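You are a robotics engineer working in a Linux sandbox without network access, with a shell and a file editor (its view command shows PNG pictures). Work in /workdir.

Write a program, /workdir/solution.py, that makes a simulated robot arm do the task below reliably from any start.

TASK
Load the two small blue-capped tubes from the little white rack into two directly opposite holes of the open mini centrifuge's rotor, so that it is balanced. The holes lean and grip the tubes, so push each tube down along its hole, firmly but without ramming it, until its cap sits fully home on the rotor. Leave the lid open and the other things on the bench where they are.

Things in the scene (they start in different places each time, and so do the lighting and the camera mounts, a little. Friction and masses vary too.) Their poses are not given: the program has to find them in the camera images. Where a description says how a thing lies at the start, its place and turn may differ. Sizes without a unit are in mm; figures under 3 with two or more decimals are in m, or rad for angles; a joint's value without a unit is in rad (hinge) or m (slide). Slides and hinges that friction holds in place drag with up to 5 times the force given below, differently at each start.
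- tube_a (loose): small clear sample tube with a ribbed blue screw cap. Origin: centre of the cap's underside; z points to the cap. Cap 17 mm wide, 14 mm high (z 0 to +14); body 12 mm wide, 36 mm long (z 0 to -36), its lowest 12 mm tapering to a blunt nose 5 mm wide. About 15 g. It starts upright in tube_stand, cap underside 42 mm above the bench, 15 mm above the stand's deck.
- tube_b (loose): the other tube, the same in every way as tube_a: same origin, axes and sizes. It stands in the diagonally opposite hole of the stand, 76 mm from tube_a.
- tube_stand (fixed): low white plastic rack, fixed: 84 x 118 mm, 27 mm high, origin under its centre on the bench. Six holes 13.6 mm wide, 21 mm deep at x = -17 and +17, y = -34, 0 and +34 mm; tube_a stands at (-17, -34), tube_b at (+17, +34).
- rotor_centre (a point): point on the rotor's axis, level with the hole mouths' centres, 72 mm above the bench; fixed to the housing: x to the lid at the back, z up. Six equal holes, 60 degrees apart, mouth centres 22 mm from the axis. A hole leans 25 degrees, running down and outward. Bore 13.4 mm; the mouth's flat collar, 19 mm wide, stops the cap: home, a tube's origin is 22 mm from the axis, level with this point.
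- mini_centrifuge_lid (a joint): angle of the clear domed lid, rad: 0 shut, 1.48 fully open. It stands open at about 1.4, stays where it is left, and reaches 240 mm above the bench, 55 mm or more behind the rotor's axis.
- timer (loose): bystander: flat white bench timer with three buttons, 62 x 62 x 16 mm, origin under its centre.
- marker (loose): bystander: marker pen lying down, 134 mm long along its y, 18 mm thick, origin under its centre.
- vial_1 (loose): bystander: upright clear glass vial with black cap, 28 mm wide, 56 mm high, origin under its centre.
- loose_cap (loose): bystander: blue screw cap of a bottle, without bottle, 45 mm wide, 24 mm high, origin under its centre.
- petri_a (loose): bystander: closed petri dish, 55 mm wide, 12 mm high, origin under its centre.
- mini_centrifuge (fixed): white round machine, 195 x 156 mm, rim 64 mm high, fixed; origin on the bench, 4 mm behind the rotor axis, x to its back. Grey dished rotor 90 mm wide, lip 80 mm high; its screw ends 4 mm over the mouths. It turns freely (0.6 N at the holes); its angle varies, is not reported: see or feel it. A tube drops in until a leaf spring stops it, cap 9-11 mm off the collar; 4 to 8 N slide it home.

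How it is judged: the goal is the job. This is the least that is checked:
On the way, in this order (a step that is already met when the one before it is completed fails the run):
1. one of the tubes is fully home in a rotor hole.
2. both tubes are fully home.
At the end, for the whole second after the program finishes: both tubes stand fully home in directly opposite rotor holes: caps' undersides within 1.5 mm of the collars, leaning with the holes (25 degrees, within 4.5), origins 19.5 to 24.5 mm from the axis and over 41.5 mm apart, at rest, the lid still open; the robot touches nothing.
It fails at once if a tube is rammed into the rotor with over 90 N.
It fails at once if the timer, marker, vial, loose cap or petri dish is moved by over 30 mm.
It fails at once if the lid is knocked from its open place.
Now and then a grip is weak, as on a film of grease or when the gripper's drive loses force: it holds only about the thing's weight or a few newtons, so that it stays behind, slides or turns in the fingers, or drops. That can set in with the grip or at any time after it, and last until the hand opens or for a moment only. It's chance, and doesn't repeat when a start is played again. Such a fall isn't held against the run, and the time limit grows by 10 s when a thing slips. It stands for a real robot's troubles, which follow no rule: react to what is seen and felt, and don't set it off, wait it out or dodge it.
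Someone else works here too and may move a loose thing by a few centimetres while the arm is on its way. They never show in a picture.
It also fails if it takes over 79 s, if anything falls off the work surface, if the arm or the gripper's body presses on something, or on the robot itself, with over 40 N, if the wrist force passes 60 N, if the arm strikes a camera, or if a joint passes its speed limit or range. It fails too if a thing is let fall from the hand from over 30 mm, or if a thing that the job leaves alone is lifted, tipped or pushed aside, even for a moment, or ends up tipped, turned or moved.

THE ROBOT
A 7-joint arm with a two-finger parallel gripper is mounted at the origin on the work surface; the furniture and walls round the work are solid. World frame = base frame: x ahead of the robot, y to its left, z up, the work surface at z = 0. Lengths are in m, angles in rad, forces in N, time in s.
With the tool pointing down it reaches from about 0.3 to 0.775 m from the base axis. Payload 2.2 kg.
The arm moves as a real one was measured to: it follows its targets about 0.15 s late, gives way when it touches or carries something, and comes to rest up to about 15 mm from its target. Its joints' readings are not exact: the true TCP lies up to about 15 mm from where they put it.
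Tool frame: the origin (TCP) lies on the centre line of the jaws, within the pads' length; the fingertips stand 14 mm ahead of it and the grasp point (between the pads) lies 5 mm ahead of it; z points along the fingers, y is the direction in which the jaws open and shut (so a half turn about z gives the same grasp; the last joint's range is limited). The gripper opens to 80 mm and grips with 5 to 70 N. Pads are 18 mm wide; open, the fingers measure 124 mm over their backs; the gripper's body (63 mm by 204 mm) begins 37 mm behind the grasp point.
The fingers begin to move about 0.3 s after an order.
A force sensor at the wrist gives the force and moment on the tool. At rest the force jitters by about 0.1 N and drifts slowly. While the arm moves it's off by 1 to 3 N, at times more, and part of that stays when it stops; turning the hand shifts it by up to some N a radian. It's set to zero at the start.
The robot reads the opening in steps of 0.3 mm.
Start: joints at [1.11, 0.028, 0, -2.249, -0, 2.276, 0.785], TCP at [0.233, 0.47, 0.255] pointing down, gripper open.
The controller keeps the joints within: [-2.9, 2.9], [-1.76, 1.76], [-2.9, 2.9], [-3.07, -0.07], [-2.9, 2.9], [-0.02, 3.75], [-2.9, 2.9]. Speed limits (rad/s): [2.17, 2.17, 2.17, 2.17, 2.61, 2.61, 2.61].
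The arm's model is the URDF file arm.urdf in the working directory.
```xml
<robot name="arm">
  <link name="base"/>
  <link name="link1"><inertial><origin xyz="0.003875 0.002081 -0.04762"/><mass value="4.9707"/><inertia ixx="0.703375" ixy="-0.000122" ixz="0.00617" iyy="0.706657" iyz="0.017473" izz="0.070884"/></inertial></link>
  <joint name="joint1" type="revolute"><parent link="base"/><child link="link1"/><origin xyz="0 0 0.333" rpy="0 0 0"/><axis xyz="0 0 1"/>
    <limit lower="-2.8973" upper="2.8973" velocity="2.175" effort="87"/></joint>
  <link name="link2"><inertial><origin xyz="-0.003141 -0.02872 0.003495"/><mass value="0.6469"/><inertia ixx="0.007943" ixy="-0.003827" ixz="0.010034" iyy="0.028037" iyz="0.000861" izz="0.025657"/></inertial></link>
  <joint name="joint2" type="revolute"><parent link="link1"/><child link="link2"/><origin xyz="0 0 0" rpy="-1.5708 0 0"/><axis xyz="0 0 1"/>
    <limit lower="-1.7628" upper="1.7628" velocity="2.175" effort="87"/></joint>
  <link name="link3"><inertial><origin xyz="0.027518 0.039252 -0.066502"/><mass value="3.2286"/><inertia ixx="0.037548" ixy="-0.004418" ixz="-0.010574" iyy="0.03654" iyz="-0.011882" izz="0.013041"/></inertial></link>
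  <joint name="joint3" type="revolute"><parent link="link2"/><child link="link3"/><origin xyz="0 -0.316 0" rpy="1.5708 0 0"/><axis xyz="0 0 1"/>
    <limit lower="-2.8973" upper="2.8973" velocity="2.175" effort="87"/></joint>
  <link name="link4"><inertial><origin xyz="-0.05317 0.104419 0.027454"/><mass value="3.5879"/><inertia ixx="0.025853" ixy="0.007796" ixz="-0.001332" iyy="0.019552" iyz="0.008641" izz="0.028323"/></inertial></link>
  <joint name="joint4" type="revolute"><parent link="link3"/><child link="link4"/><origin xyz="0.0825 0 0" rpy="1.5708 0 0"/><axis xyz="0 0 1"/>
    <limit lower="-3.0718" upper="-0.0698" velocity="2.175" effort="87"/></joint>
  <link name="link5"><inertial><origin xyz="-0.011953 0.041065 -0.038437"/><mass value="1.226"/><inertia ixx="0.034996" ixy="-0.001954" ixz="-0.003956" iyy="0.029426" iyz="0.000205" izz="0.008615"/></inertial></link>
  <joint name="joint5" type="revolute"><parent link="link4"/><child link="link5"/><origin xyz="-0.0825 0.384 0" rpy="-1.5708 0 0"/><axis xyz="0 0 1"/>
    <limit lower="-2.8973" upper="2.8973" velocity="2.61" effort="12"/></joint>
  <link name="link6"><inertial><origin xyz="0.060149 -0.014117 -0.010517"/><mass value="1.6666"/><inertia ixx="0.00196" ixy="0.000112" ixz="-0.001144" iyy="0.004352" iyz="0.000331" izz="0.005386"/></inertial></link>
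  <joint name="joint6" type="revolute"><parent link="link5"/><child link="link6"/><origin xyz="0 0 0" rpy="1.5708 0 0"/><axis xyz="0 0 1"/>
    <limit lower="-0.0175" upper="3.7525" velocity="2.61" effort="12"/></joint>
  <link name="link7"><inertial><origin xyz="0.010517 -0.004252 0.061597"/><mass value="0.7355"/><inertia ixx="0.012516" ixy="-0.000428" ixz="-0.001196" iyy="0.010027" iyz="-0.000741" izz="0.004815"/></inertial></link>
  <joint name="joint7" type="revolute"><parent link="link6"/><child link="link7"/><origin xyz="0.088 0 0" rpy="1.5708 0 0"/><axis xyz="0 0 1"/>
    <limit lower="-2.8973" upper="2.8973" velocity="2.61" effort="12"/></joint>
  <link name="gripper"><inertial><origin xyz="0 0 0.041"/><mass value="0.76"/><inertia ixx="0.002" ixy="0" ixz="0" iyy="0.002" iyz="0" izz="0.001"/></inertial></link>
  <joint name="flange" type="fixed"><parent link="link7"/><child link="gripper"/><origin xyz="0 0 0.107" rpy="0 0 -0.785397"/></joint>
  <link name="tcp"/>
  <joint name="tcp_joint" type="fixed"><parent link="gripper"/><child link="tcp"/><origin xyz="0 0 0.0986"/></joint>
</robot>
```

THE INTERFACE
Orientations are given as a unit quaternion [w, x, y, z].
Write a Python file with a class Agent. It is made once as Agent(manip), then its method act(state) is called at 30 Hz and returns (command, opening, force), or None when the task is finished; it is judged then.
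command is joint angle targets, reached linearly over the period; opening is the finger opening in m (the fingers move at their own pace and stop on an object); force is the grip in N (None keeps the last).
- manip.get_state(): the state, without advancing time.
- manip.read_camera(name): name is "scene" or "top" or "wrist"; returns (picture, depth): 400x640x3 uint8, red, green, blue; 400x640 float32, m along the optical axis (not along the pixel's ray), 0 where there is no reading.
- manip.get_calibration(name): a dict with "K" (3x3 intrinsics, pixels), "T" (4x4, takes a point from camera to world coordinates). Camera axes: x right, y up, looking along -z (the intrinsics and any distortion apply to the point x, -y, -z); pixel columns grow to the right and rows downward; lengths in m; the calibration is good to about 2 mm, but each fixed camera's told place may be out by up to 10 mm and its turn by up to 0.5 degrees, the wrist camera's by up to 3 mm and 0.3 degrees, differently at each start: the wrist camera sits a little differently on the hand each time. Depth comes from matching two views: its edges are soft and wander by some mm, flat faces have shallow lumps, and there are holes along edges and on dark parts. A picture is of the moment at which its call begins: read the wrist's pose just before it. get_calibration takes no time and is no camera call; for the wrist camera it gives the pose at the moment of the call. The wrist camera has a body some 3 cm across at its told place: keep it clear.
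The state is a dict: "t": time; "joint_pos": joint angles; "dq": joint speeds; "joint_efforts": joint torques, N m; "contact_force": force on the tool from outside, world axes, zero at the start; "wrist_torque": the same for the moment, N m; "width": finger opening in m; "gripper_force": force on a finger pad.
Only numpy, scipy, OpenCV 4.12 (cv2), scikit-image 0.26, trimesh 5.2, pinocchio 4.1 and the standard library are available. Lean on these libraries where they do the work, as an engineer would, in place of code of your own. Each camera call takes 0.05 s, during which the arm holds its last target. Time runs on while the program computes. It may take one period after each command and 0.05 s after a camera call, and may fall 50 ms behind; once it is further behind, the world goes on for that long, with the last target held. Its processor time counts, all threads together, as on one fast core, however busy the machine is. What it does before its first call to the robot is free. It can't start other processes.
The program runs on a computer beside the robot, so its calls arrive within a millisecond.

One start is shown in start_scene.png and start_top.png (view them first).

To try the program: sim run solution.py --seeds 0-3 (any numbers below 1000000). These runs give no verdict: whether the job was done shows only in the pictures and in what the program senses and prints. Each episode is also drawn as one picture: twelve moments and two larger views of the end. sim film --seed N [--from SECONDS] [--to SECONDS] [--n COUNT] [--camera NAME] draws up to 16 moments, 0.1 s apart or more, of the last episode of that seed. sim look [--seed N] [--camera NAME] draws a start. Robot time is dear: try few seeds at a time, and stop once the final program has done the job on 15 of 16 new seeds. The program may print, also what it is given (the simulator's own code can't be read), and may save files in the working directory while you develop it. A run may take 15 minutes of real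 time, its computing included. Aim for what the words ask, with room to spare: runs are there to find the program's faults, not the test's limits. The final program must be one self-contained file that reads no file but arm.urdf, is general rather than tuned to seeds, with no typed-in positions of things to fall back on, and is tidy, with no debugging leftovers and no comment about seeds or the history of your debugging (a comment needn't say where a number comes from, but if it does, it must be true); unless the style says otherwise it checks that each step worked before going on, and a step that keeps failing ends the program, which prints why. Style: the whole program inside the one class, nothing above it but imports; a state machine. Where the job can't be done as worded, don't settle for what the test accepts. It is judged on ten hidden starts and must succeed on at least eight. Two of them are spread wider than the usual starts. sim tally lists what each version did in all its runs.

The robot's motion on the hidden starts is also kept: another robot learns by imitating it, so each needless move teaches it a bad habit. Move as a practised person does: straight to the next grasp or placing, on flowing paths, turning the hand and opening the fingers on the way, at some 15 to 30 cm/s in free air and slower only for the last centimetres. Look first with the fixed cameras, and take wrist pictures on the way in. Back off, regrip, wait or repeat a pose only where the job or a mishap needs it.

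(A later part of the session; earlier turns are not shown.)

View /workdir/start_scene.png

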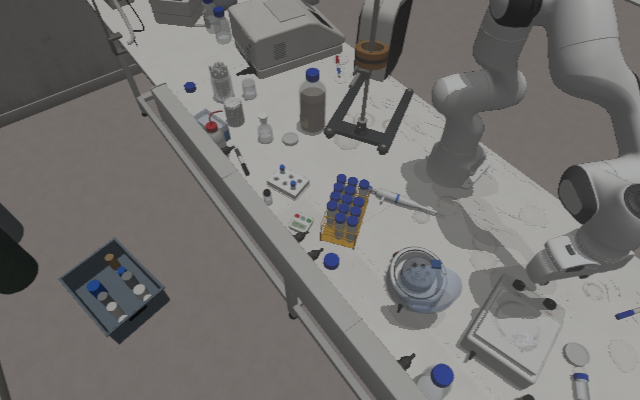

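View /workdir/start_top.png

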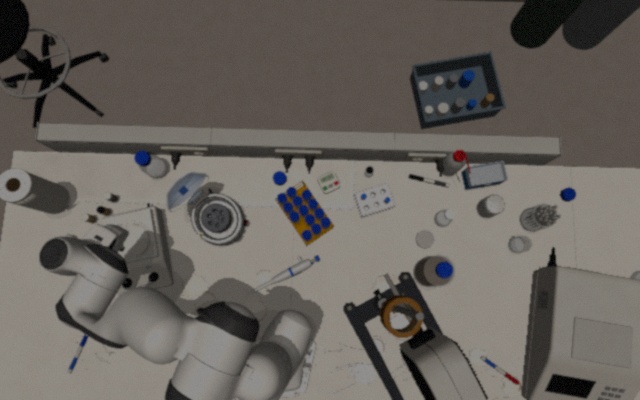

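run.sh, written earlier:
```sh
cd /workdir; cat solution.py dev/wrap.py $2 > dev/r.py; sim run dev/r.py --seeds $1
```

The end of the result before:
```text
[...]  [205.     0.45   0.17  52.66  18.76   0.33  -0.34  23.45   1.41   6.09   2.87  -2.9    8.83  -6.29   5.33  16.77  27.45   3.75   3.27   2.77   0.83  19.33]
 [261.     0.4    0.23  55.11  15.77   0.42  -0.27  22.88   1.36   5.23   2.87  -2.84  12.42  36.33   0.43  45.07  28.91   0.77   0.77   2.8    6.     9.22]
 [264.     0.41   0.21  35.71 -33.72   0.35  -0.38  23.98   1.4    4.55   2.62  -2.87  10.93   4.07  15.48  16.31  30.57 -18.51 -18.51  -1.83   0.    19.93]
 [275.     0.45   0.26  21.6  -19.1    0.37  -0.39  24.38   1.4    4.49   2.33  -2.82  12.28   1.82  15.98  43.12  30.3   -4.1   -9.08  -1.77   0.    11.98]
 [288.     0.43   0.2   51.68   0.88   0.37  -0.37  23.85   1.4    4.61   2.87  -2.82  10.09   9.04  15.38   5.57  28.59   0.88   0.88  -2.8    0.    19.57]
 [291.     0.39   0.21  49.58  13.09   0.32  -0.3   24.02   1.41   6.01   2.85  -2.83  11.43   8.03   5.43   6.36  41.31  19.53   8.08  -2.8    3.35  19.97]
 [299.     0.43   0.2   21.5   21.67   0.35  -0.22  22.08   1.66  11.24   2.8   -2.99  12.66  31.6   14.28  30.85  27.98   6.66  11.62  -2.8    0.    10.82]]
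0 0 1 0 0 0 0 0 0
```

```bash
cd /workdir && cat > dev/e3.py <<'E'
from ed import *
edit('''        hand = self.pose(self.target).act(-0.1 * self.UP)
        self.obstacles = points[(self.arm_room(self.target, points) > 0.08)
                                & (np.linalg.norm(points - hand, axis=1) > 0.15)]
''','''
        # Leave out the robot itself, and the false points that its soft edges trail away from the camera.
        hand = self.pose(self.target).act(-0.1 * self.UP)
        for share in np.arange(0, 0.5, 0.06):
            nearer = points + share * (view.camera.translation - points) * (points[:, 2:] > 0.12)
            points = points[(self.arm_room(self.target, nearer) > 0.06) & (np.linalg.norm(nearer - hand, axis=1) > 0.15)]
        self.obstacles = points
''')
edit('''            points = points[(self.arm_room(self.target, nearer) > 0.06) & (np.linalg.norm(nearer - hand, axis=1) > 0.15)]
''','''            points = points[(self.arm_room(self.target, nearer) > 0.06)
                            & (np.linalg.norm(nearer - hand, axis=1) > 0.15)]
''')
E
python dev/e3.py; export OPENBLAS_NUM_THREADS=1; python - <<'E'
import sys;sys.path[:0]=['.','dev']
from c import *
from off import M
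from solution import Agent
for k,d in pickle.load(open('data/all.pkl','rb')).items():
    a=Agent(M(d));a.act(d['state']);a.act(d['state']);O=a.obstacles;ph=O[(O[:,2]>.13)&(O[:,1]>-.2)&(O[:,1]<.6)&(O[:,0]<.3)&(O[:,0]>-.2)];print(k,len(O),len(a.neighbours),len(ph),ph[:3].round(2).ravel())
E
python dev/kin2.py 390; awk 'length>120{print FNR": "length}' solution.py
```

```text
1620445 8068 51 20 [0.06 0.47 0.42 0.07 0.44 0.48 0.07 0.46 0.48]
1632612 8199 23 10 [0.07 0.46 0.47 0.07 0.48 0.42 0.07 0.48 0.43]
1633949 8080 1 24 [0.07 0.44 0.49 0.07 0.48 0.42 0.07 0.49 0.41]
1657434 8257 75 28 [0.05 0.43 0.44 0.06 0.44 0.46 0.06 0.46 0.43]
1692725 8249 38 53 [0.05 0.42 0.48 0.05 0.49 0.36 0.05 0.5  0.35]
1743535 8421 2 27 [0.06 0.5  0.38 0.07 0.43 0.5  0.07 0.44 0.49]
1761762 8232 56 19 [ 0.08  0.48  0.46  0.08  0.5   0.41  0.1  -0.1   0.28]
1845751 8241 3 54 [0.04 0.47 0.38 0.05 0.4  0.52 0.05 0.44 0.44]
1848894 8326 1 55 [0.01 0.53 0.24 0.02 0.5  0.3  0.02 0.52 0.28]
1875854 8221 11 11 [0.07 0.49 0.41 0.07 0.5  0.4  0.07 0.52 0.38]
1891384 8392 72 26 [0.05 0.58 0.23 0.06 0.56 0.28 0.07 0.48 0.43]
1897459 8085 0 24 [ 0.06  0.59  0.23  0.07  0.56  0.3   0.1  -0.1   0.32]
1523738 7725 17 20 [0.07 0.46 0.47 0.07 0.48 0.42 0.08 0.47 0.47]
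n key cx cy T v q4 bar t rod obst t lid
[[   0.   1523.      0.35   -0.31   23.35    1.41   -2.81   40.74   15.48   67.     30.86   14.08   10.63]
 [   1.   1620.      0.44   -0.26   22.22    1.4    -2.83   48.59   13.78   46.16   41.59   13.78   12.77]
 [   2.   1632.      0.43   -0.34   23.62    1.33   -2.79   42.94   15.08   54.17   41.75   15.38   12.1 ]
 [   3.   1633.      0.52   -0.38   23.78    0.95   -2.78   59.05   15.78   46.97   15.32   15.48   10.88]
 [   4.   1657.      0.39   -0.27   23.12    1.4    -2.79   31.14   14.08   77.27   32.04   15.93   12.86]
 [   5.   1692.      0.39   -0.24   22.15    1.41   -2.76   62.16   14.18   77.75   55.69    3.98   10.58]
 [   6.   1743.      0.35   -0.29   23.27    1.4    -2.84   38.31    3.03   87.09   37.91    5.13   12.51]
 [   7.   1761.      0.37   -0.29   22.28    1.4    -2.83   41.06   14.88   97.3    37.65    4.28   10.49]
 [   8.   1845.      0.48   -0.36   23.82    1.4    -2.81   32.23   15.23   57.59   36.03    4.38   12.89]
 [   9.   1848.      0.34   -0.26   23.18    1.41   -2.84   30.28   14.88   93.35   42.14   15.38   10.13]
 [  10.   1875.      0.39   -0.32   22.88    1.4    -2.82   38.06    2.88   80.99   38.86   14.23   10.89]
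 [  11.   1891.      0.52   -0.34   22.88    1.33   -2.81   57.05   15.08   51.34   18.95   15.58   12.96]
 [  12.   1897.      0.45   -0.34   23.55    1.35   -2.8    36.95   15.78   45.14   29.84   14.73   10.21]]
[   0.   1523.      0.32   -0.39   21.32    0.84   -2.92  -12.64    2.88   11.11   -9.46    2.88   10.13]
[ 389.   1897.      0.52   -0.23   27.37    1.41   -2.71   73.54   16.88  124.18   59.93   16.48   12.97]
[[  48.   1848.      0.4    -0.29   23.02    1.38   -2.81   17.51   14.08   53.28   28.25   15.83   10.13]
 [  60.   1845.      0.39   -0.39   23.72    1.23   -2.81   11.68   14.93   55.29   20.     14.78   12.89]
 [  75.   1875.      0.36   -0.37   23.75    1.4    -2.87   16.97    2.88   46.88   19.91    2.88   10.89]
 [ 104.   1523.      0.35   -0.33   23.32    1.4    -2.86   16.14    3.08   58.55   18.15    5.43   10.63]
 [ 156.   1523.      0.34   -0.35   23.35    1.4    -2.88    6.06    3.08   45.91    7.83    3.68   10.63]
 [ 164.   1845.      0.34   -0.33   23.7     1.4    -2.85   13.12   15.33   73.59   19.68   15.33   12.87]
 [ 184.   1632.      0.32   -0.3    23.82    1.41   -2.89   11.39    4.48   57.52   10.57    3.58   12.15]
 [ 230.   1848.      0.32   -0.31   24.08    1.41   -2.89   11.18    4.48   53.09    7.59    5.08   10.13]
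 [ 285.   1897.      0.33   -0.35   24.42    1.41   -2.92  -12.64    2.98   11.11   -7.37    2.98   10.27]
 [ 295.   1848.      0.35   -0.38   24.32    1.4    -2.87   11.61    2.88   45.28   16.63    4.68   10.13]
 [ 326.   1620.      0.33   -0.31   23.02    1.4    -2.88   14.85    3.48   43.65   12.07    3.48   12.77]
 [ 337.   1897.      0.33   -0.34   24.28    1.4    -2.89   -2.14    4.38   50.23   -9.46    4.38   10.23]
 [ 364.   1523.      0.33   -0.28   23.32    1.41   -2.82   15.16   14.88   88.29   23.12   15.68   10.63]]
```

```bash
cd /workdir && cat > dev/e3.py <<'E'
from ed import *
edit('''links, and from the elbow that bulges on both sides, to each point."""''','''links to each point. Shoulder and elbow bulge on both sides."""''',
'''        elbow = [self.data.oMi[4].act(side * self.UP) for side in (-0.05, 0.05)]
''','''        bulges = [[self.data.oMi[n].act(side * self.UP) for side in (-0.05, 0.05)] for n in (2, 4)]
''','[elbow, *itertools','[*bulges, *itertools',
'''            point = np.r_[(first[-1] + share * (last[0] - first[-1]))[:2], height]
''','''            point = np.r_[(first[-1] + share * (last[0] - first[-1]))[:2], height]
            point += self.berth(point)
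''',
'''                yield self.shift(q + 0.8 * share * (end - q), np.r_[point[:2], height])
''','''                yield self.shift(q + 0.8 * share * (end - q), np.r_[point[:2], height] + 0.6 * self.berth(point))

    def berth(self, point):
        """The sidestep that keeps a route's corner wide of what stands higher than the hand travels."""
        away = (point - self.towers) * [1, 1, 0]
        distance = np.linalg.norm(away, axis=1)
        lack = 0.19 - distance.min(initial=1.0)
        return lack * self.unit(away[distance.argmin()]) if lack > 0 else np.zeros(3)
''',
'        self.obstacles = points\n','        self.obstacles, self.towers = points, points[(np.abs(points[:, 2] - 0.31) < 0.04) & (points[:, 0] > 0.1)]\n',
'self.obstacles = self.neighbours =','self.obstacles = self.towers = self.neighbours =')
edit('points[(np.abs(points[:, 2] - 0.31) < 0.04) & (points[:, 0] > 0.1)]','points[np.abs(points[:, 2] - 0.31) < 0.04]')
E
python dev/e3.py; export OPENBLAS_NUM_THREADS=1; python dev/kin2.py 390; python dev/k12.py | head -13 | cut -c1-20; awk 'length>120{print FNR": "length}' solution.py
```

```text
n key cx cy T v q4 bar t rod obst t lid
[[   0.   1523.      0.35   -0.31   23.48    1.41   -2.81   40.74   14.78   89.92   34.75   15.78   10.63]
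 [   1.   1620.      0.44   -0.26   22.15    1.4    -2.83   57.05   13.78   51.35   44.12   13.78   12.77]
 [   2.   1632.      0.43   -0.34   23.62    1.33   -2.79   42.94   15.08   54.17   41.75   15.38   12.1 ]
 [   3.   1633.      0.52   -0.38   23.78    0.95   -2.78   59.05   15.78   46.97   15.32   15.48   10.88]
 [   4.   1657.      0.39   -0.27   23.12    1.4    -2.79   32.57   14.08   77.27   35.05   14.08   12.86]
 [   5.   1692.      0.39   -0.24   21.65    1.4    -2.76   41.85   13.08   77.75   31.39   13.43   10.58]
 [   6.   1743.      0.35   -0.29   23.4     1.4    -2.82   45.12    3.78  106.89   37.33    3.78   12.51]
 [   7.   1761.      0.37   -0.29   22.32    1.4    -2.82   41.06   14.18  102.01   40.48    4.88   10.49]
 [   8.   1845.      0.48   -0.36   23.82    1.4    -2.81   32.23   15.23   57.59   36.03    4.38   12.89]
 [   9.   1848.      0.34   -0.26   23.22    1.4    -2.82   30.28   14.88   93.35   42.15   15.38   10.13]
 [  10.   1875.      0.39   -0.32   22.92    1.4    -2.81   39.14   14.48   89.95   38.86   14.23   10.89]
 [  11.   1891.      0.52   -0.34   22.88    1.33   -2.81   57.05   15.08   51.34   18.95   15.58   12.96]
 [  12.   1897.      0.45   -0.34   23.55    1.17   -2.79   46.82   14.48   52.83   39.2    16.23   10.21]]
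[   0.   1523.      0.32   -0.39   21.32    0.84   -2.92    5.1     2.88   25.96    2.09    3.33   10.13]
[ 389.   1897.      0.52   -0.23   27.37    1.41   -2.71   76.6    17.53  121.9    59.93   16.48   12.97]
[[  60.   1845.      0.39   -0.39   23.75    1.22   -2.81   11.77   14.93   55.29   20.64   16.28   12.89]
 [ 150.   1761.      0.32   -0.24   22.25    1.41   -2.81   14.77    3.88   90.92   18.67    3.88   10.49]
 [ 164.   1845.      0.34   -0.33   23.93    1.4    -2.84   13.12   15.53   83.14   19.68   15.53   12.88]
 [ 184.   1632.      0.32   -0.3    24.08    1.4    -2.86   11.39    4.58   61.99   11.71    5.28   12.11]
 [ 230.   1848.      0.32   -0.31   26.33    1.41   -2.86   17.43    5.38   70.82   19.52    5.38   10.13]
 [ 285.   1897.      0.33   -0.35   25.72    1.41   -2.87   13.03    5.48   76.8     7.13    3.68   10.21]
 [ 295.   1848.      0.35   -0.38   26.37    1.41   -2.86   15.36    5.38   68.98   16.03    5.28   10.13]
 [ 337.   1897.      0.33   -0.34   25.25    1.41   -2.85    5.1     5.48   81.75    2.09    4.28   10.23]
 [ 364.   1523.      0.33   -0.28   23.45    1.41   -2.82   15.16   14.98  100.     24.47   15.68   10.63]]
1523738 1.21 0.4 [0.
1620445 0.66 0.09 [0
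1632612 0.49 0.08 [0
1633949 0.71 0.08 [0
1657434 0.58 0.14 [0
1692725 0.43 0.06 [0
1743535 1.19 0.17 [0
1761762 0.6 0.18 [0.
1845751 0.49 0.06 [0
1848894 0.46 0.07 [0
1875854 0.63 0.18 [0
1891384 0.69 0.07 [0
1897459 0.61 0.15 [0
```

```bash
cd /workdir && sed -i 's/o=s.slants;/s.picks=[];o=s.slants;/; s/\[8,3\]/[8,9]/' dev/f_askew.py; sim run solution.py --seeds 106; bash dev/run.sh 8 dev/f_askew.py; python dev/ends.py 106 8; python dev/tr.py 1620445 0 40 3 | grep INSERT
```

View /workdir/pics/s.png

```text
seed 106: ran (23.96 s, 0.39 s of it while the program computed)
  peaks (forces smoothed over 0.04 s; joint_speed as a share of its limit): {'wrist_N': 16.39, 'joint_speed': 0.61}
  printed:
    Both tubes are home in opposite holes, within 0.3 mm of their collars.
seed 106 drawn, picture: /workdir/pics/film_38_106.png
1 run
seed 8: ran (23.48 s, 0.42 s of it while the program computed)
  peaks (forces smoothed over 0.04 s; joint_speed as a share of its limit): {'wrist_N': 15.96, 'joint_speed': 0.57}
  printed:
    REACH@0.1 GRASP@4.4 CARRY@5.1 AIM@8.2 INSERT@8.2 [askew 23 gf 50] [gap -0.4] RELEASE@10.2 CHECK@10.7 [gap -0.0] REACH@10.7 GRASP@14.2 CARRY@14.8 AIM@18.5 INSERT@18.5 [askew 24 gf 50] [gap -0.5] RELEASE@20.3 CHECK@20.7 [gap -0.0] WITHDRAW@20.8 [gap 0.0] [gap 0.1] Both tubes are home in opposite holes, within 0.1 mm of their collars.
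    key 1620445 t 22.0667
seed 8 drawn, picture: /workdir/pics/film_39_8.png
1 run
8.25 INSERT [430. 178. 135.] err [-0.7 -0.5 -0. ] F [ 0.9  1.5 -0.5] w 14.1 gf 50 [16.2 -1.2 39.8] [ 1.4 -0.3 -1.2]
8.40 INSERT [431. 179. 135.] err [-0.3 -0.3  0.3] F [1.3 1.6 0.2] w 14.1 gf 50 [16.4 -1.5 39.5] [ 1.8 -0.7 -0.7]
8.50 INSERT [431. 178. 133.] err [-0.2 -0.7  1.3] F [0.7 1.6 0.2] w 14.1 gf 50 [15.1 -1.6 37.5] [ 1.7 -0.1 -0.5]
8.60 INSERT [431. 178. 127.] err [-0.2 -1.1  0.3] F [0.8 1.2 0.8] w 14.1 gf 50 [12.6 -1.7 32.1] [ 1.6 -0.3  0.1]
8.70 INSERT [431. 179. 121.] err [ 0.7  0.6 -0.5] F [2.7 4.5 0. ] w 15.1 gf 10 [11.1 -1.6 26.5] [ 4.7 -0.9 -2.2]
8.80 INSERT [429. 177. 118.] err [ 0.6  0.8 -0.8] F [1.3 2.5 0.5] w 15.1 gf 10 [ 7.5 -1.  25.3] [ 2.8 -0.3 -0.7]
8.90 INSERT [429. 175. 117.] err [1.2 1.6 0.6] F [1.9 3.  0.6] w 15.1 gf 10 [ 5.7 -0.9 25.2] [ 3.5 -0.7 -1. ]
9.00 INSERT [428. 174. 116.] err [1.3 1.8 1.8] F [1.8 2.5 1.5] w 15.1 gf 10 [ 3.4 -0.7 24.9] [ 3.4 -0.8  0.1]
9.10 INSERT [427. 172. 114.] err [1.1 1.3 2. ] F [1.6 2.2 2. ] w 15.1 gf 10 [ 0.2 -0.3 23.9] [ 3.3 -0.6  0.7]
9.20 INSERT [426. 170. 111.] err [0.4 0.2 1.6] F [0.8 1.  2. ] w 15.1 gf 10 [-2.9  0.1 21.7] [ 2.  -0.3  1.2]
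9.30 INSERT [426. 172. 105.] err [0.2 0.6 0.6] F [1.4 2.8 1.7] w 15.1 gf 10 [-3.   0.4 15.7] [ 3.5 -0.3  0.3]
9.40 INSERT [427. 174. 100.] err [ 0.3  0.8 -0.6] F [2.7 2.6 0.3] w 15.1 gf 10 [-3.4  0.4 10.3] [ 3.2 -1.5 -1.2]
9.50 INSERT [428. 175.  99.] err [0.8 0.8 0.2] F [0.3 2.1 3.2] w 14.1 gf 50 [-2.9 -0.1  8.7] [3.2 0.5 2. ]
9.60 INSERT [427. 175.  98.] err [0.2 0.4 1.2] F [1.4 2.3 1.2] w 14.1 gf 50 [-3.   0.3  8. ] [ 2.9 -0.5 -0.1]
9.70 INSERT [427. 177.  96.] err [-0.7  0.9  0.2] F [1.7 2.9 1.3] w 14.1 gf 50 [-3.2  1.5  5.3] [ 3.6 -0.5 -0.2]
9.80 INSERT [427. 178.  92.] err [-0.6  1.9 -1.3] F [2.3 3.2 1.6] w 14.1 gf 50 [-3.1  1.7  1.7] [ 4.1 -0.9 -0.2]
9.90 INSERT [429. 178.  92.] err [ 0.7  0.6 -0.4] F [0.6 2.1 5.6] w 14.1 gf 50 [-3.4 -0.1  1.1] [4.3 0.2 4.2]
10.00 INSERT [429. 178.  91.] err [ 0.3 -0.2  1. ] F [-0.2 -0.7  9.7] w 14.1 gf 50 [-3.5 -0.   0.9] [ 3.4 -0.   9.1]
10.10 INSERT [429. 178.  91.] err [ 0.3 -0.2  1.1] F [-0.2 -0.7  9.9] w 14.1 gf 50 [-3.5  0.   0.9] [ 3.5 -0.1  9.3]
18.60 INSERT [411. 144. 135.] err [-0.5  0.   0.6] F [ 1.   1.5 -0. ] w 14.1 gf 50 [17.3 -1.6 39.4] [-1.6  0.2  0.8]
18.70 INSERT [411. 145. 134.] err [-0.6  0.5  1.5] F [1.2 1.4 0.9] w 14.1 gf 50 [16.8 -1.8 38.5] [-1.2  0.5  1.5]
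18.80 INSERT [411. 145. 129.] err [-0.6  1.1  0.9] F [1.9 2.  0.4] w 14.1 gf 50 [14.2 -1.8 33.6] [-2.2  0.9  1.5]
18.90 INSERT [410. 144. 123.] err [-0.5  0.8 -0.4] F [ 1.1  1.7 -0.1] w 15.1 gf 10 [12.6 -1.5 27.6] [-1.8  0.3  0.7]
19.00 INSERT [413. 146. 118.] err [-0.4 -0.4 -2. ] F [0.7 0.9 0.8] w 15.1 gf 10 [ 7.8 -0.5 24.5] [-0.7  0.3  1.2]
19.10 INSERT [415. 148. 116.] err [ 0.8 -1.2 -2. ] F [-0.2  0.1  1.7] w 15.1 gf 10 [ 4.8  1.1 23.6] [ 0.7 -0.2  1.5]
19.20 INSERT [417. 150. 115.] err [ 1.3 -0.5 -0.8] F [-0.2  0.7  1.3] w 15.1 gf 10 [ 1.4  1.5 23.9] [ 0.1 -0.4  1.4]
19.30 INSERT [417. 153. 114.] err [ 1.1 -0.1  0.4] F [0.6 0.5 1.9] w 15.1 gf 10 [-1.4  1.2 24. ] [0.1 0.3 2. ]
19.40 INSERT [418. 154. 112.] err [ 0.5 -0.3  1.1] F [0.9 0.7 2.2] w 15.1 gf 10 [-3.4  0.9 22.9] [0.  0.6 2.4]
19.50 INSERT [416. 152. 107.] err [-0.2 -0.3  1. ] F [1.2 0.8 0.7] w 15.1 gf 10 [-3.4  0.2 18. ] [-0.8  0.7  1.2]
19.60 INSERT [415. 150. 102.] err [-0.5 -0.6  0.4] F [0.2 1.6 0.9] w 15.1 gf 10 [-3.2 -0.  12.5] [-1.  -0.5  1.4]
19.70 INSERT [415. 150. 100.] err [ 0.2 -0.4  0.5] F [-0.7  0.6  5.9] w 14.4 gf 50 [-3.7  0.5 10. ] [ 2.3 -0.9  5.5]
19.80 INSERT [415. 149.  99.] err [0.5 0.3 1.6] F [0.  0.1 7.1] w 14.4 gf 50 [-3.9  0.6  9.5] [ 2.9 -0.   6.5]
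19.90 INSERT [415. 148.  98.] err [ 0.3 -0.1  1.8] F [-0.3 -0.   3.3] w 14.4 gf 50 [-3.4  0.5  7.8] [ 1.5 -0.3  3. ]
20.00 INSERT [413. 146.  94.] err [-1.1 -1.9 -0.8] F [2.3 2.5 1.1] w 14.4 gf 50 [-2.4 -0.1  2.6] [-2.5  1.   2.4]
20.10 INSERT [413. 146.  91.] err [-0.4 -1.  -1.6] F [-1.2  0.1 13.2] w 14.4 gf 50 [-3.7  0.2  0.5] [ 6.  -1.1 11.8]
20.20 INSERT [414. 146.  91.] err [ 0.1 -0.4 -0.1] F [-1.6  1.5 14.9] w 14.4 gf 50 [-3.8  0.6  0.4] [ 5.7 -2.  13.8]
```

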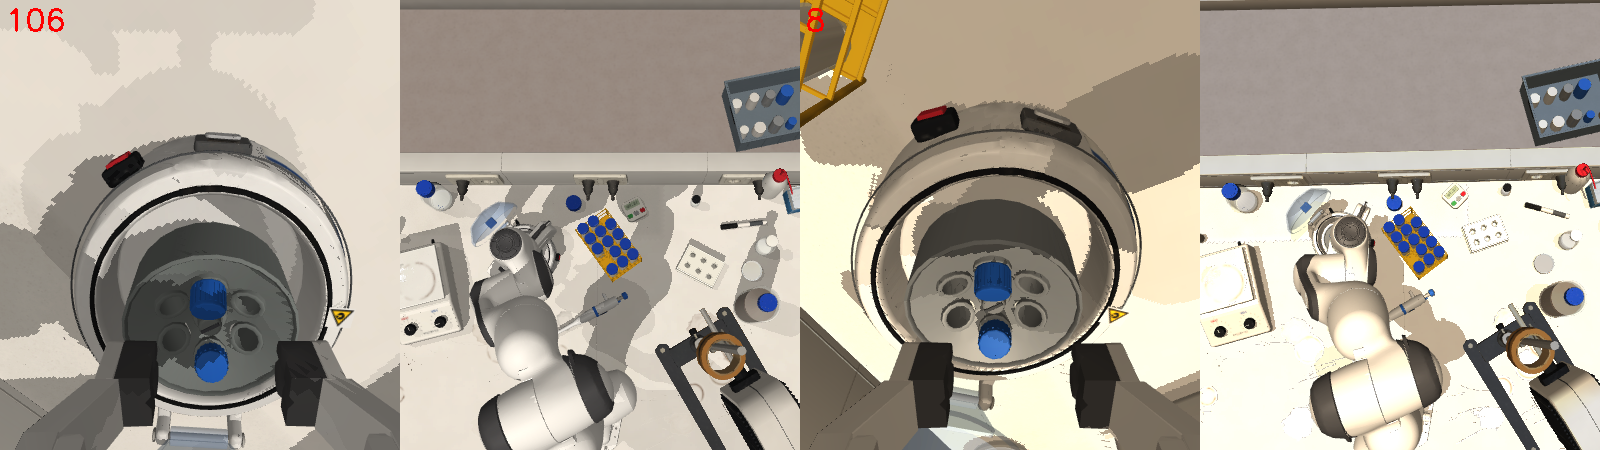

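```bash
cd /workdir && md5sum solution.py; sim run solution.py --seeds 200-203 | grep -v drawn; python dev/ends.py 200 201 202 203
```

View /workdir/pics/s.png

```text
a6ad65a823ae245a71c014d3168cf657  solution.py
seed 200: ran (22.17 s, 0.11 s of it while the program computed)
  peaks (forces smoothed over 0.04 s; joint_speed as a share of its limit): {'wrist_N': 16.63, 'joint_speed': 0.59}
  printed:
    Both tubes are home in opposite holes, within 0.3 mm of their collars.
seed 201: ran (22.62 s, 0.12 s of it while the program computed)
  peaks (forces smoothed over 0.04 s; joint_speed as a share of its limit): {'wrist_N': 17.13, 'joint_speed': 0.61}
  printed:
    Both tubes are home in opposite holes, within 0.4 mm of their collars.
seed 202: ran (26.91 s, 0.76 s of it while the program computed)
  peaks (forces smoothed over 0.04 s; joint_speed as a share of its limit): {'wrist_N': 20.91, 'joint_speed': 0.62}
  printed:
    Both tubes are home in opposite holes, within 0.2 mm of their collars.
seed 203: ran (23.44 s, 0.24 s of it while the program computed)
  peaks (forces smoothed over 0.04 s; joint_speed as a share of its limit): {'wrist_N': 21.12, 'joint_speed': 0.5}
  printed:
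    Both tubes are home in opposite holes, within 0.3 mm of their collars.
4 run
```

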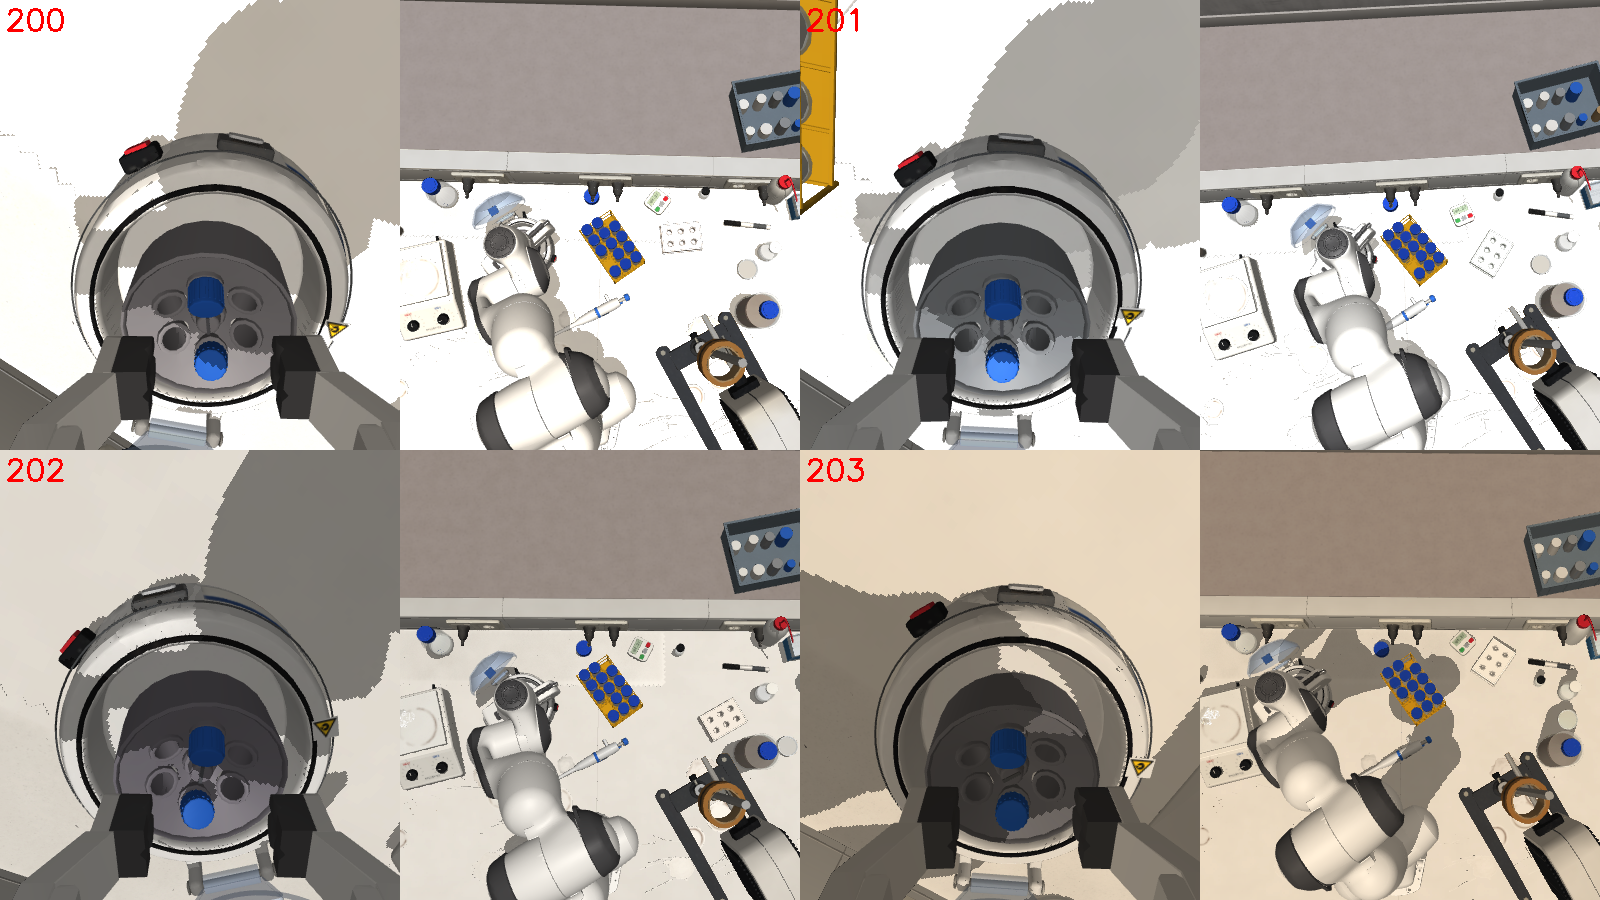

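```bash
cd /workdir && sim run solution.py --seeds 204-207 | grep -v drawn; python dev/ends.py 204 205 206 207
```

View /workdir/pics/s.png

```text
seed 204: ran (23.27 s, 0.23 s of it while the program computed)
  peaks (forces smoothed over 0.04 s; joint_speed as a share of its limit): {'wrist_N': 18.57, 'joint_speed': 0.57}
  printed:
    Both tubes are home in opposite holes, within 0.3 mm of their collars.
seed 205: ran (23.22 s, 0.32 s of it while the program computed)
  peaks (forces smoothed over 0.04 s; joint_speed as a share of its limit): {'wrist_N': 18.5, 'joint_speed': 0.56}
  printed:
    Both tubes are home in opposite holes, within 0.2 mm of their collars.
seed 206: ran (23.62 s, 0.08 s of it while the program computed)
  peaks (forces smoothed over 0.04 s; joint_speed as a share of its limit): {'wrist_N': 20.07, 'joint_speed': 0.47}
  printed:
    Both tubes are home in opposite holes, within 0.5 mm of their collars.
seed 207: ran (22.85 s, 0.22 s of it while the program computed)
  peaks (forces smoothed over 0.04 s; joint_speed as a share of its limit): {'wrist_N': 20.15, 'joint_speed': 0.54}
  printed:
    Both tubes are home in opposite holes, within 0.3 mm of their collars.
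4 run
```

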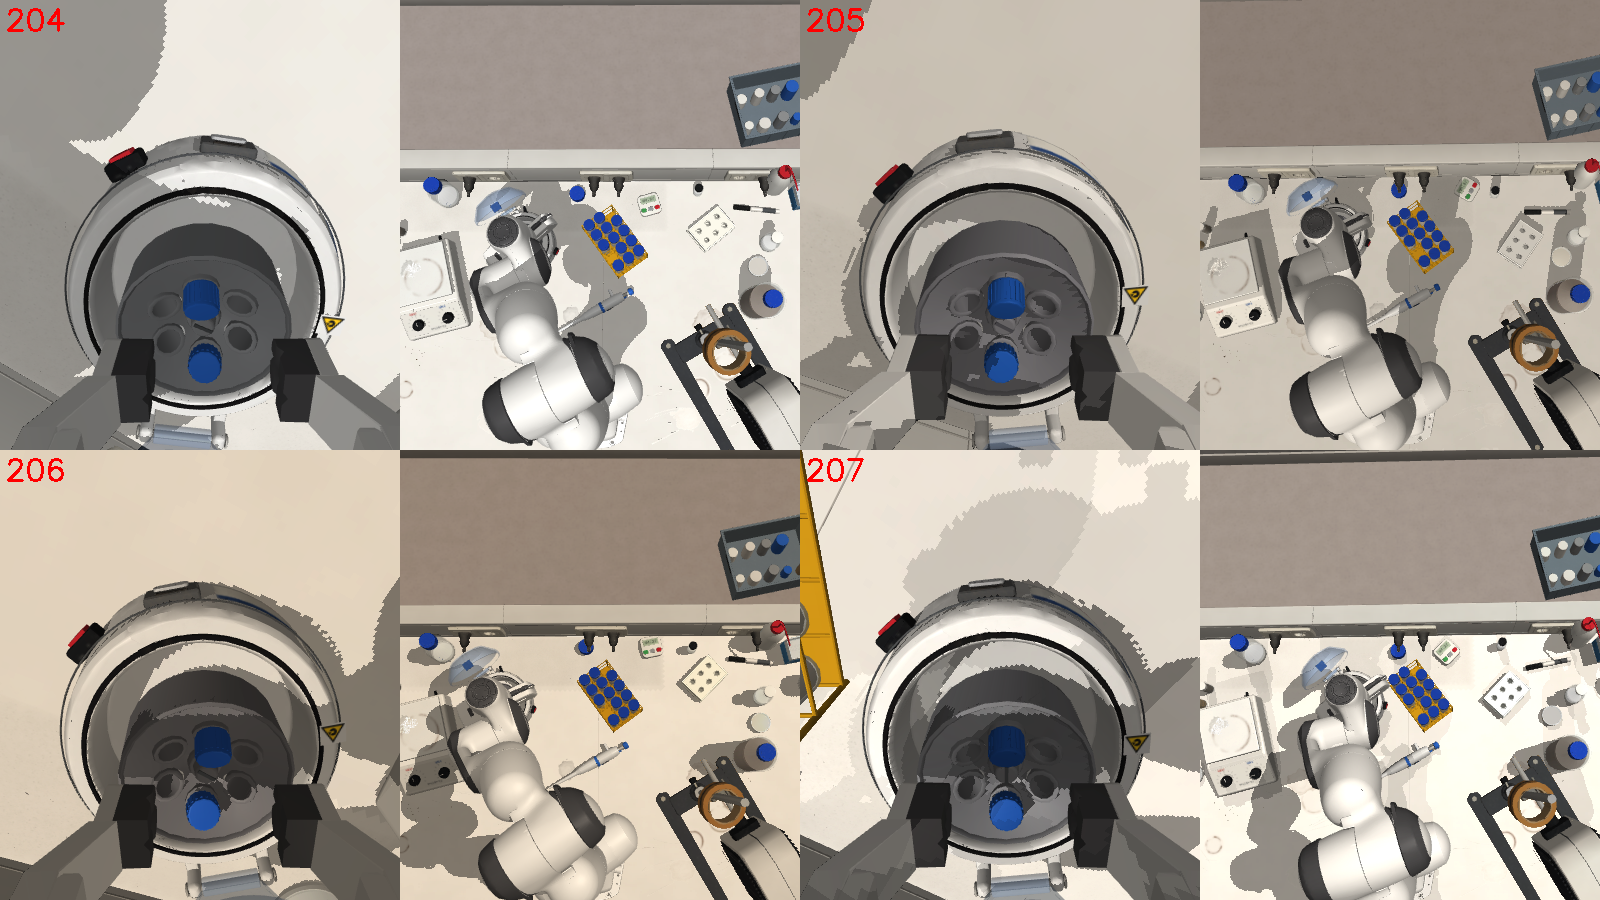

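```bash
cd /workdir && sim run solution.py --seeds 208-211 | grep -v drawn; python dev/ends.py 208 209 210 211
```

View /workdir/pics/s.png

```text
seed 208: ran (22.29 s, 0.16 s of it while the program computed)
  peaks (forces smoothed over 0.04 s; joint_speed as a share of its limit): {'wrist_N': 17.32, 'joint_speed': 0.54}
  printed:
    Both tubes are home in opposite holes, within 0.2 mm of their collars.
seed 209: ran (24.67 s, 0.29 s of it while the program computed)
  peaks (forces smoothed over 0.04 s; joint_speed as a share of its limit): {'wrist_N': 17.14, 'joint_speed': 0.6}
  printed:
    Both tubes are home in opposite holes, within 0.2 mm of their collars.
seed 210: ran (24.97 s, 0.63 s of it while the program computed)
  peaks (forces smoothed over 0.04 s; joint_speed as a share of its limit): {'wrist_N': 16.21, 'joint_speed': 0.56}
  printed:
    Both tubes are home in opposite holes, within 0.3 mm of their collars.
seed 211: ran (23.03 s, 0.17 s of it while the program computed)
  peaks (forces smoothed over 0.04 s; joint_speed as a share of its limit): {'wrist_N': 25.17, 'joint_speed': 0.51}
  printed:
    Both tubes are home in opposite holes, within 0.2 mm of their collars.
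4 run
```

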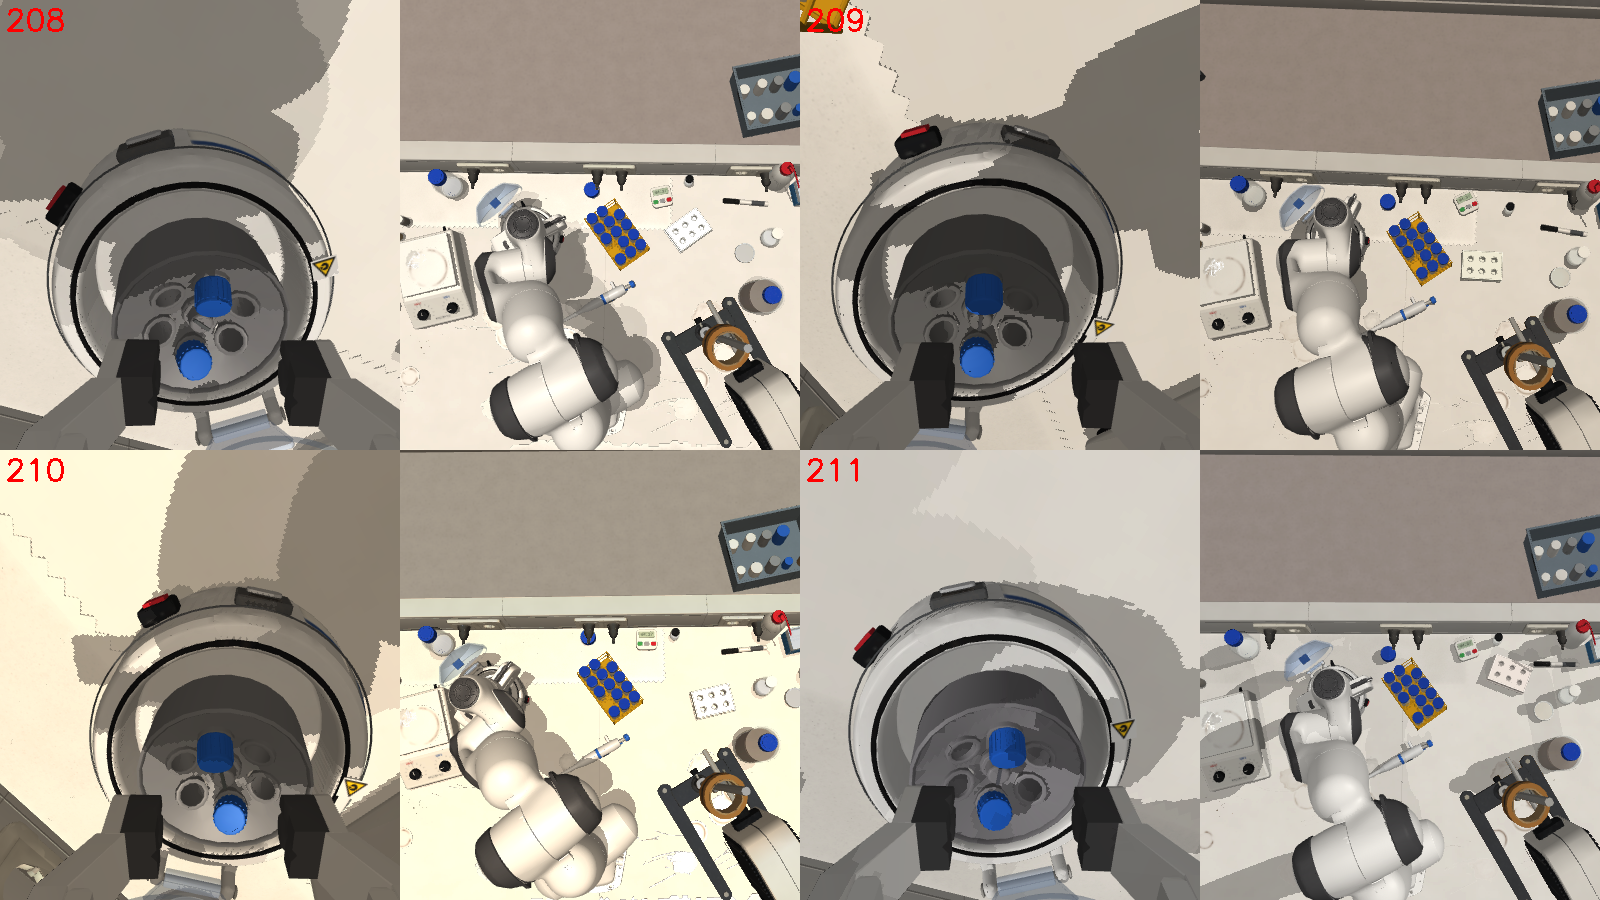

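```bash
cd /workdir && sim run solution.py --seeds 212-215 | grep -v drawn; python dev/ends.py 212 213 214 215; sim tally; md5sum solution.py; wc -l solution.py; grep -n -i -E "seed|debug|pickle|open\(|print\(|#" solution.py
```

View /workdir/pics/s.png

```text
seed 212: ran (22.96 s, 0.19 s of it while the program computed)
  peaks (forces smoothed over 0.04 s; joint_speed as a share of its limit): {'wrist_N': 16.19, 'joint_speed': 0.54}
  printed:
    Both tubes are home in opposite holes, within 0.1 mm of their collars.
seed 213: ran (23.26 s, 0.09 s of it while the program computed)
  peaks (forces smoothed over 0.04 s; joint_speed as a share of its limit): {'wrist_N': 20.36, 'joint_speed': 0.48}
  printed:
    Both tubes are home in opposite holes, within 0.1 mm of their collars.
seed 214: ran (23.89 s, 0.12 s of it while the program computed)
  peaks (forces smoothed over 0.04 s; joint_speed as a share of its limit): {'wrist_N': 18.89, 'joint_speed': 0.49}
  printed:
    Both tubes are home in opposite holes, within 0.3 mm of their collars.
seed 215: ran (24.72 s, 0.55 s of it while the program computed)
  peaks (forces smoothed over 0.04 s; joint_speed as a share of its limit): {'wrist_N': 17.25, 'joint_speed': 0.55}
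  printed:
    Both tubes are home in opposite holes, within 0.3 mm of their collars.
4 run
versions 1-1: 9 runs
version 2, dev/r.py: 2 runs, on seeds 0-1; peak wrist force 2 N, highest fall 0 mm, largest shift of a thing to be left alone 0 mm
version 3, dev/r.py: 2 runs, on seeds 0-1; peak wrist force 25 N, highest fall 0 mm, largest shift of a thing to be left alone 0 mm
version 4, dev/r.py: 4 runs, on seeds 2-5; peak wrist force 89 N, highest fall 0 mm, largest shift of a thing to be left alone 0 mm
version 5, dev/r.py: 4 runs, on seeds 2,4-6; peak wrist force 23 N, highest fall 0 mm, largest shift of a thing to be left alone 0 mm
version 6, dev/r.py: 2 runs, on seeds 7-8; peak wrist force 23 N, highest fall 0 mm, largest shift of a thing to be left alone 0 mm
version 7, dev/r.py: 2 runs, on seeds 9-10; peak wrist force 23 N, highest fall 12 mm, largest shift of a thing to be left alone 0 mm
version 8, dev/r.py: 1 runs, on seeds 9; peak wrist force 14 N, highest fall 0 mm, largest shift of a thing to be left alone 0 mm
version 9, dev/r.py: 2 runs, on seeds 11-12; peak wrist force 22 N, highest fall 14 mm, largest shift of a thing to be left alone 0 mm
version 10, dev/r.py: 1 runs, on seeds 2; peak wrist force 23 N, highest fall 7 mm, largest shift of a thing to be left alone 0 mm
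version 11, solution.py: 8 runs, on seeds 100-107; peak wrist force 24 N, highest fall 0 mm, largest shift of a thing to be left alone 0 mm
version 12, solution.py as it stands: 17 runs, on seeds 106,200-215; peak wrist force 25 N, highest fall 0 mm, largest shift of a thing to be left alone 0 mm
version 13, dev/r.py: 1 runs, on seeds 8; peak wrist force 16 N, highest fall 0 mm, largest shift of a thing to be left alone 0 mm
a6ad65a823ae245a71c014d3168cf657  solution.py
1166 solution.py
35:    # Sizes of the things.
41:    # Model of the arm's soft position servo.
51:    # Moving and gripping.
54:    TRAVEL_HEIGHT = 0.215  # of the TCP: the gripper's body is then above the open lid
55:    FOLDED = -2.76  # elbow angle beyond which a route is bowed out, away from the base
56:    CLEARANCE = 0.042  # wanted between the robot and the things on the bench
60:    GRIP_HEIGHT = 0.016  # grasp point over the cap's underside: the fingertips stay off the rotor
61:    PINCH_HEIGHT = 0.010  # middle of the pads' contact over the cap's underside
62:    GRIP_SLANTS = np.radians([-15, 27])  # of the nose towards the camera, first and second tube
63:    EXTRA_SLANT = np.radians(6)  # for the second tube, where the lid leaves too little room
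64:    LYING_SLANTS = np.radians([52, 64, 76])  # at which a fallen tube can be taken off the bench
65:    HOVER = 0.007  # nose over the mouth before it goes in
75:        self.low[2], self.high[2] = -0.9, 0.9  # further round, the shoulder nears a singularity in transit
77:        # Servo.
83:        # Calibration: joint reading errors and the wrist camera's pose on the hand.
88:        # What is known of the bench. The lid's and the first hole's angles are bearings from the rotor's axis.
94:        # Progress.
98:        self.picks = []  # postures at the rack, planned ahead and good until something goes wrong
124:            print(f"Giving up: {trouble}.")
126:        print(f"Recovering: {trouble}.")
129:    # ------------------------------------------------------------------ states
280:            print("Each tube was seen home, but the last look does not show both in opposite holes.")
282:            print(f"Both tubes are home in opposite holes, within {1000 * np.abs(gaps).max():.1f} mm of their collars.")
339:            print("Giving up: the hand cannot take the fallen tube in a way that would fit under the lid."
343:        self.slants[1] = (slant + self.GRIP_SLANTS[1]) / 2  # the hand leans half way; the hole turns the rest
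361:    # ---------------------------------------------------------------- planning
439:            strain = np.sum((q - easy)[:6] ** 2) + (miss / 0.003) ** 2  # the bore has a few degrees of play
528:            overhang = 0.009 * (np.sin(slant) + np.cos(slant)) + 0.002 - self.CAP_RADIUS  # of the pads' low corner
587:    # ------------------------------------------------------------------ motion
702:        # The hand turns in the middle part, where it is highest.
740:            # The route stays in the calibration that it was planned in.
802:    # ----------------------------------------------------------------- cameras
922:    # ---------------------------------------------------------- finding things
996:        # Leave out the robot itself, and the false points that its soft edges trail away from the camera.
1135:        cap = SimpleNamespace(ray=np.zeros(3), points=points, centre=centre)  # no ray: blue things pass behind it
```

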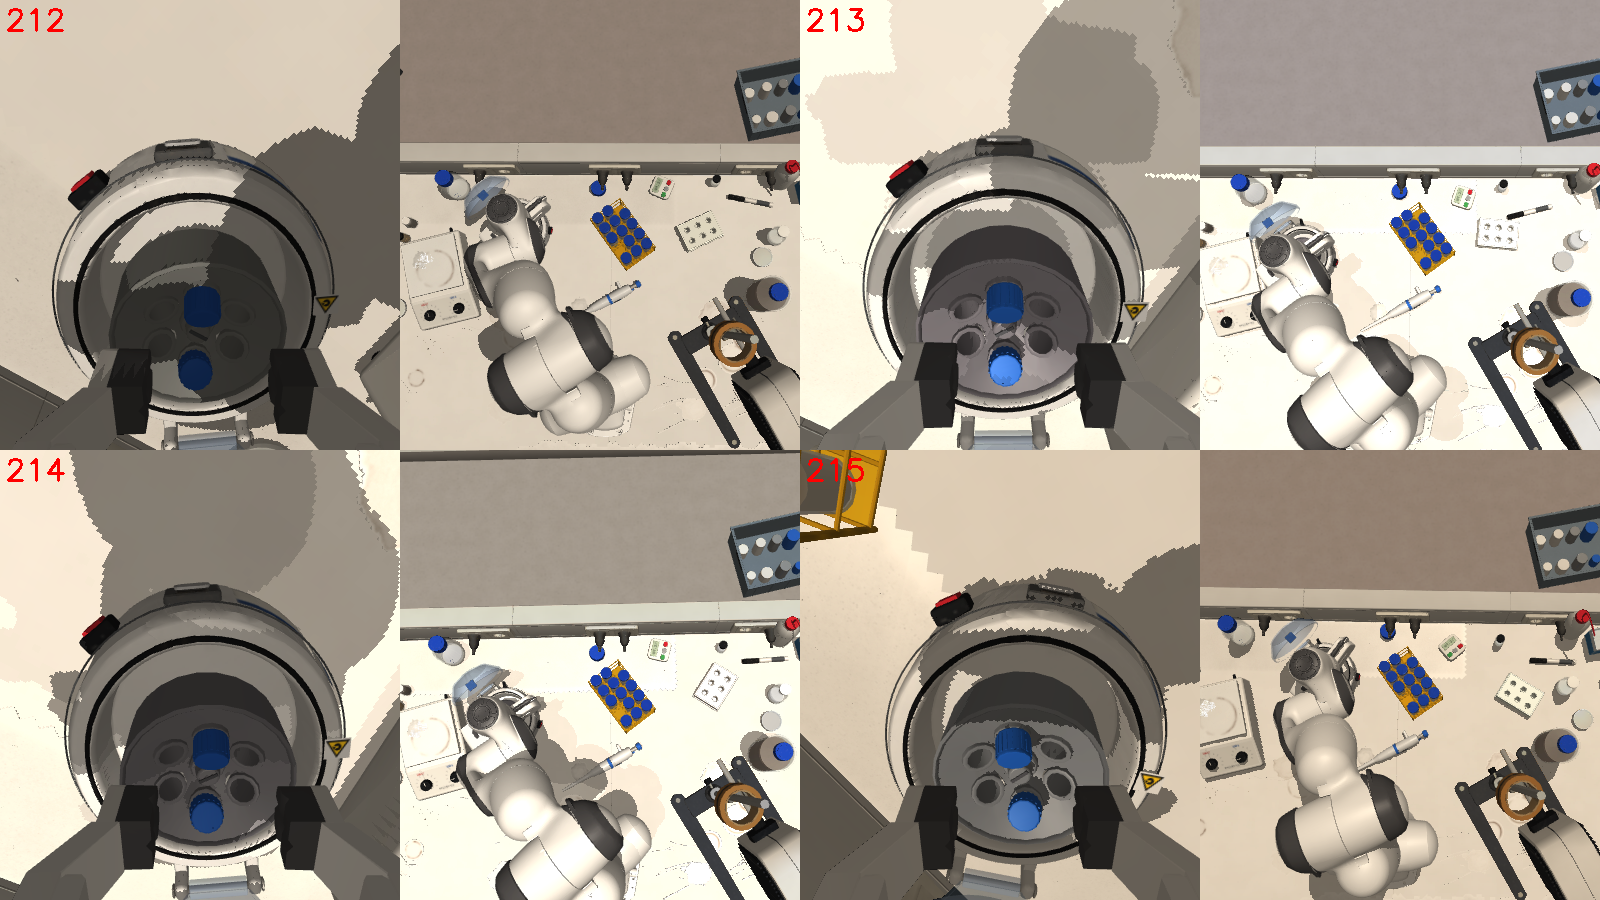

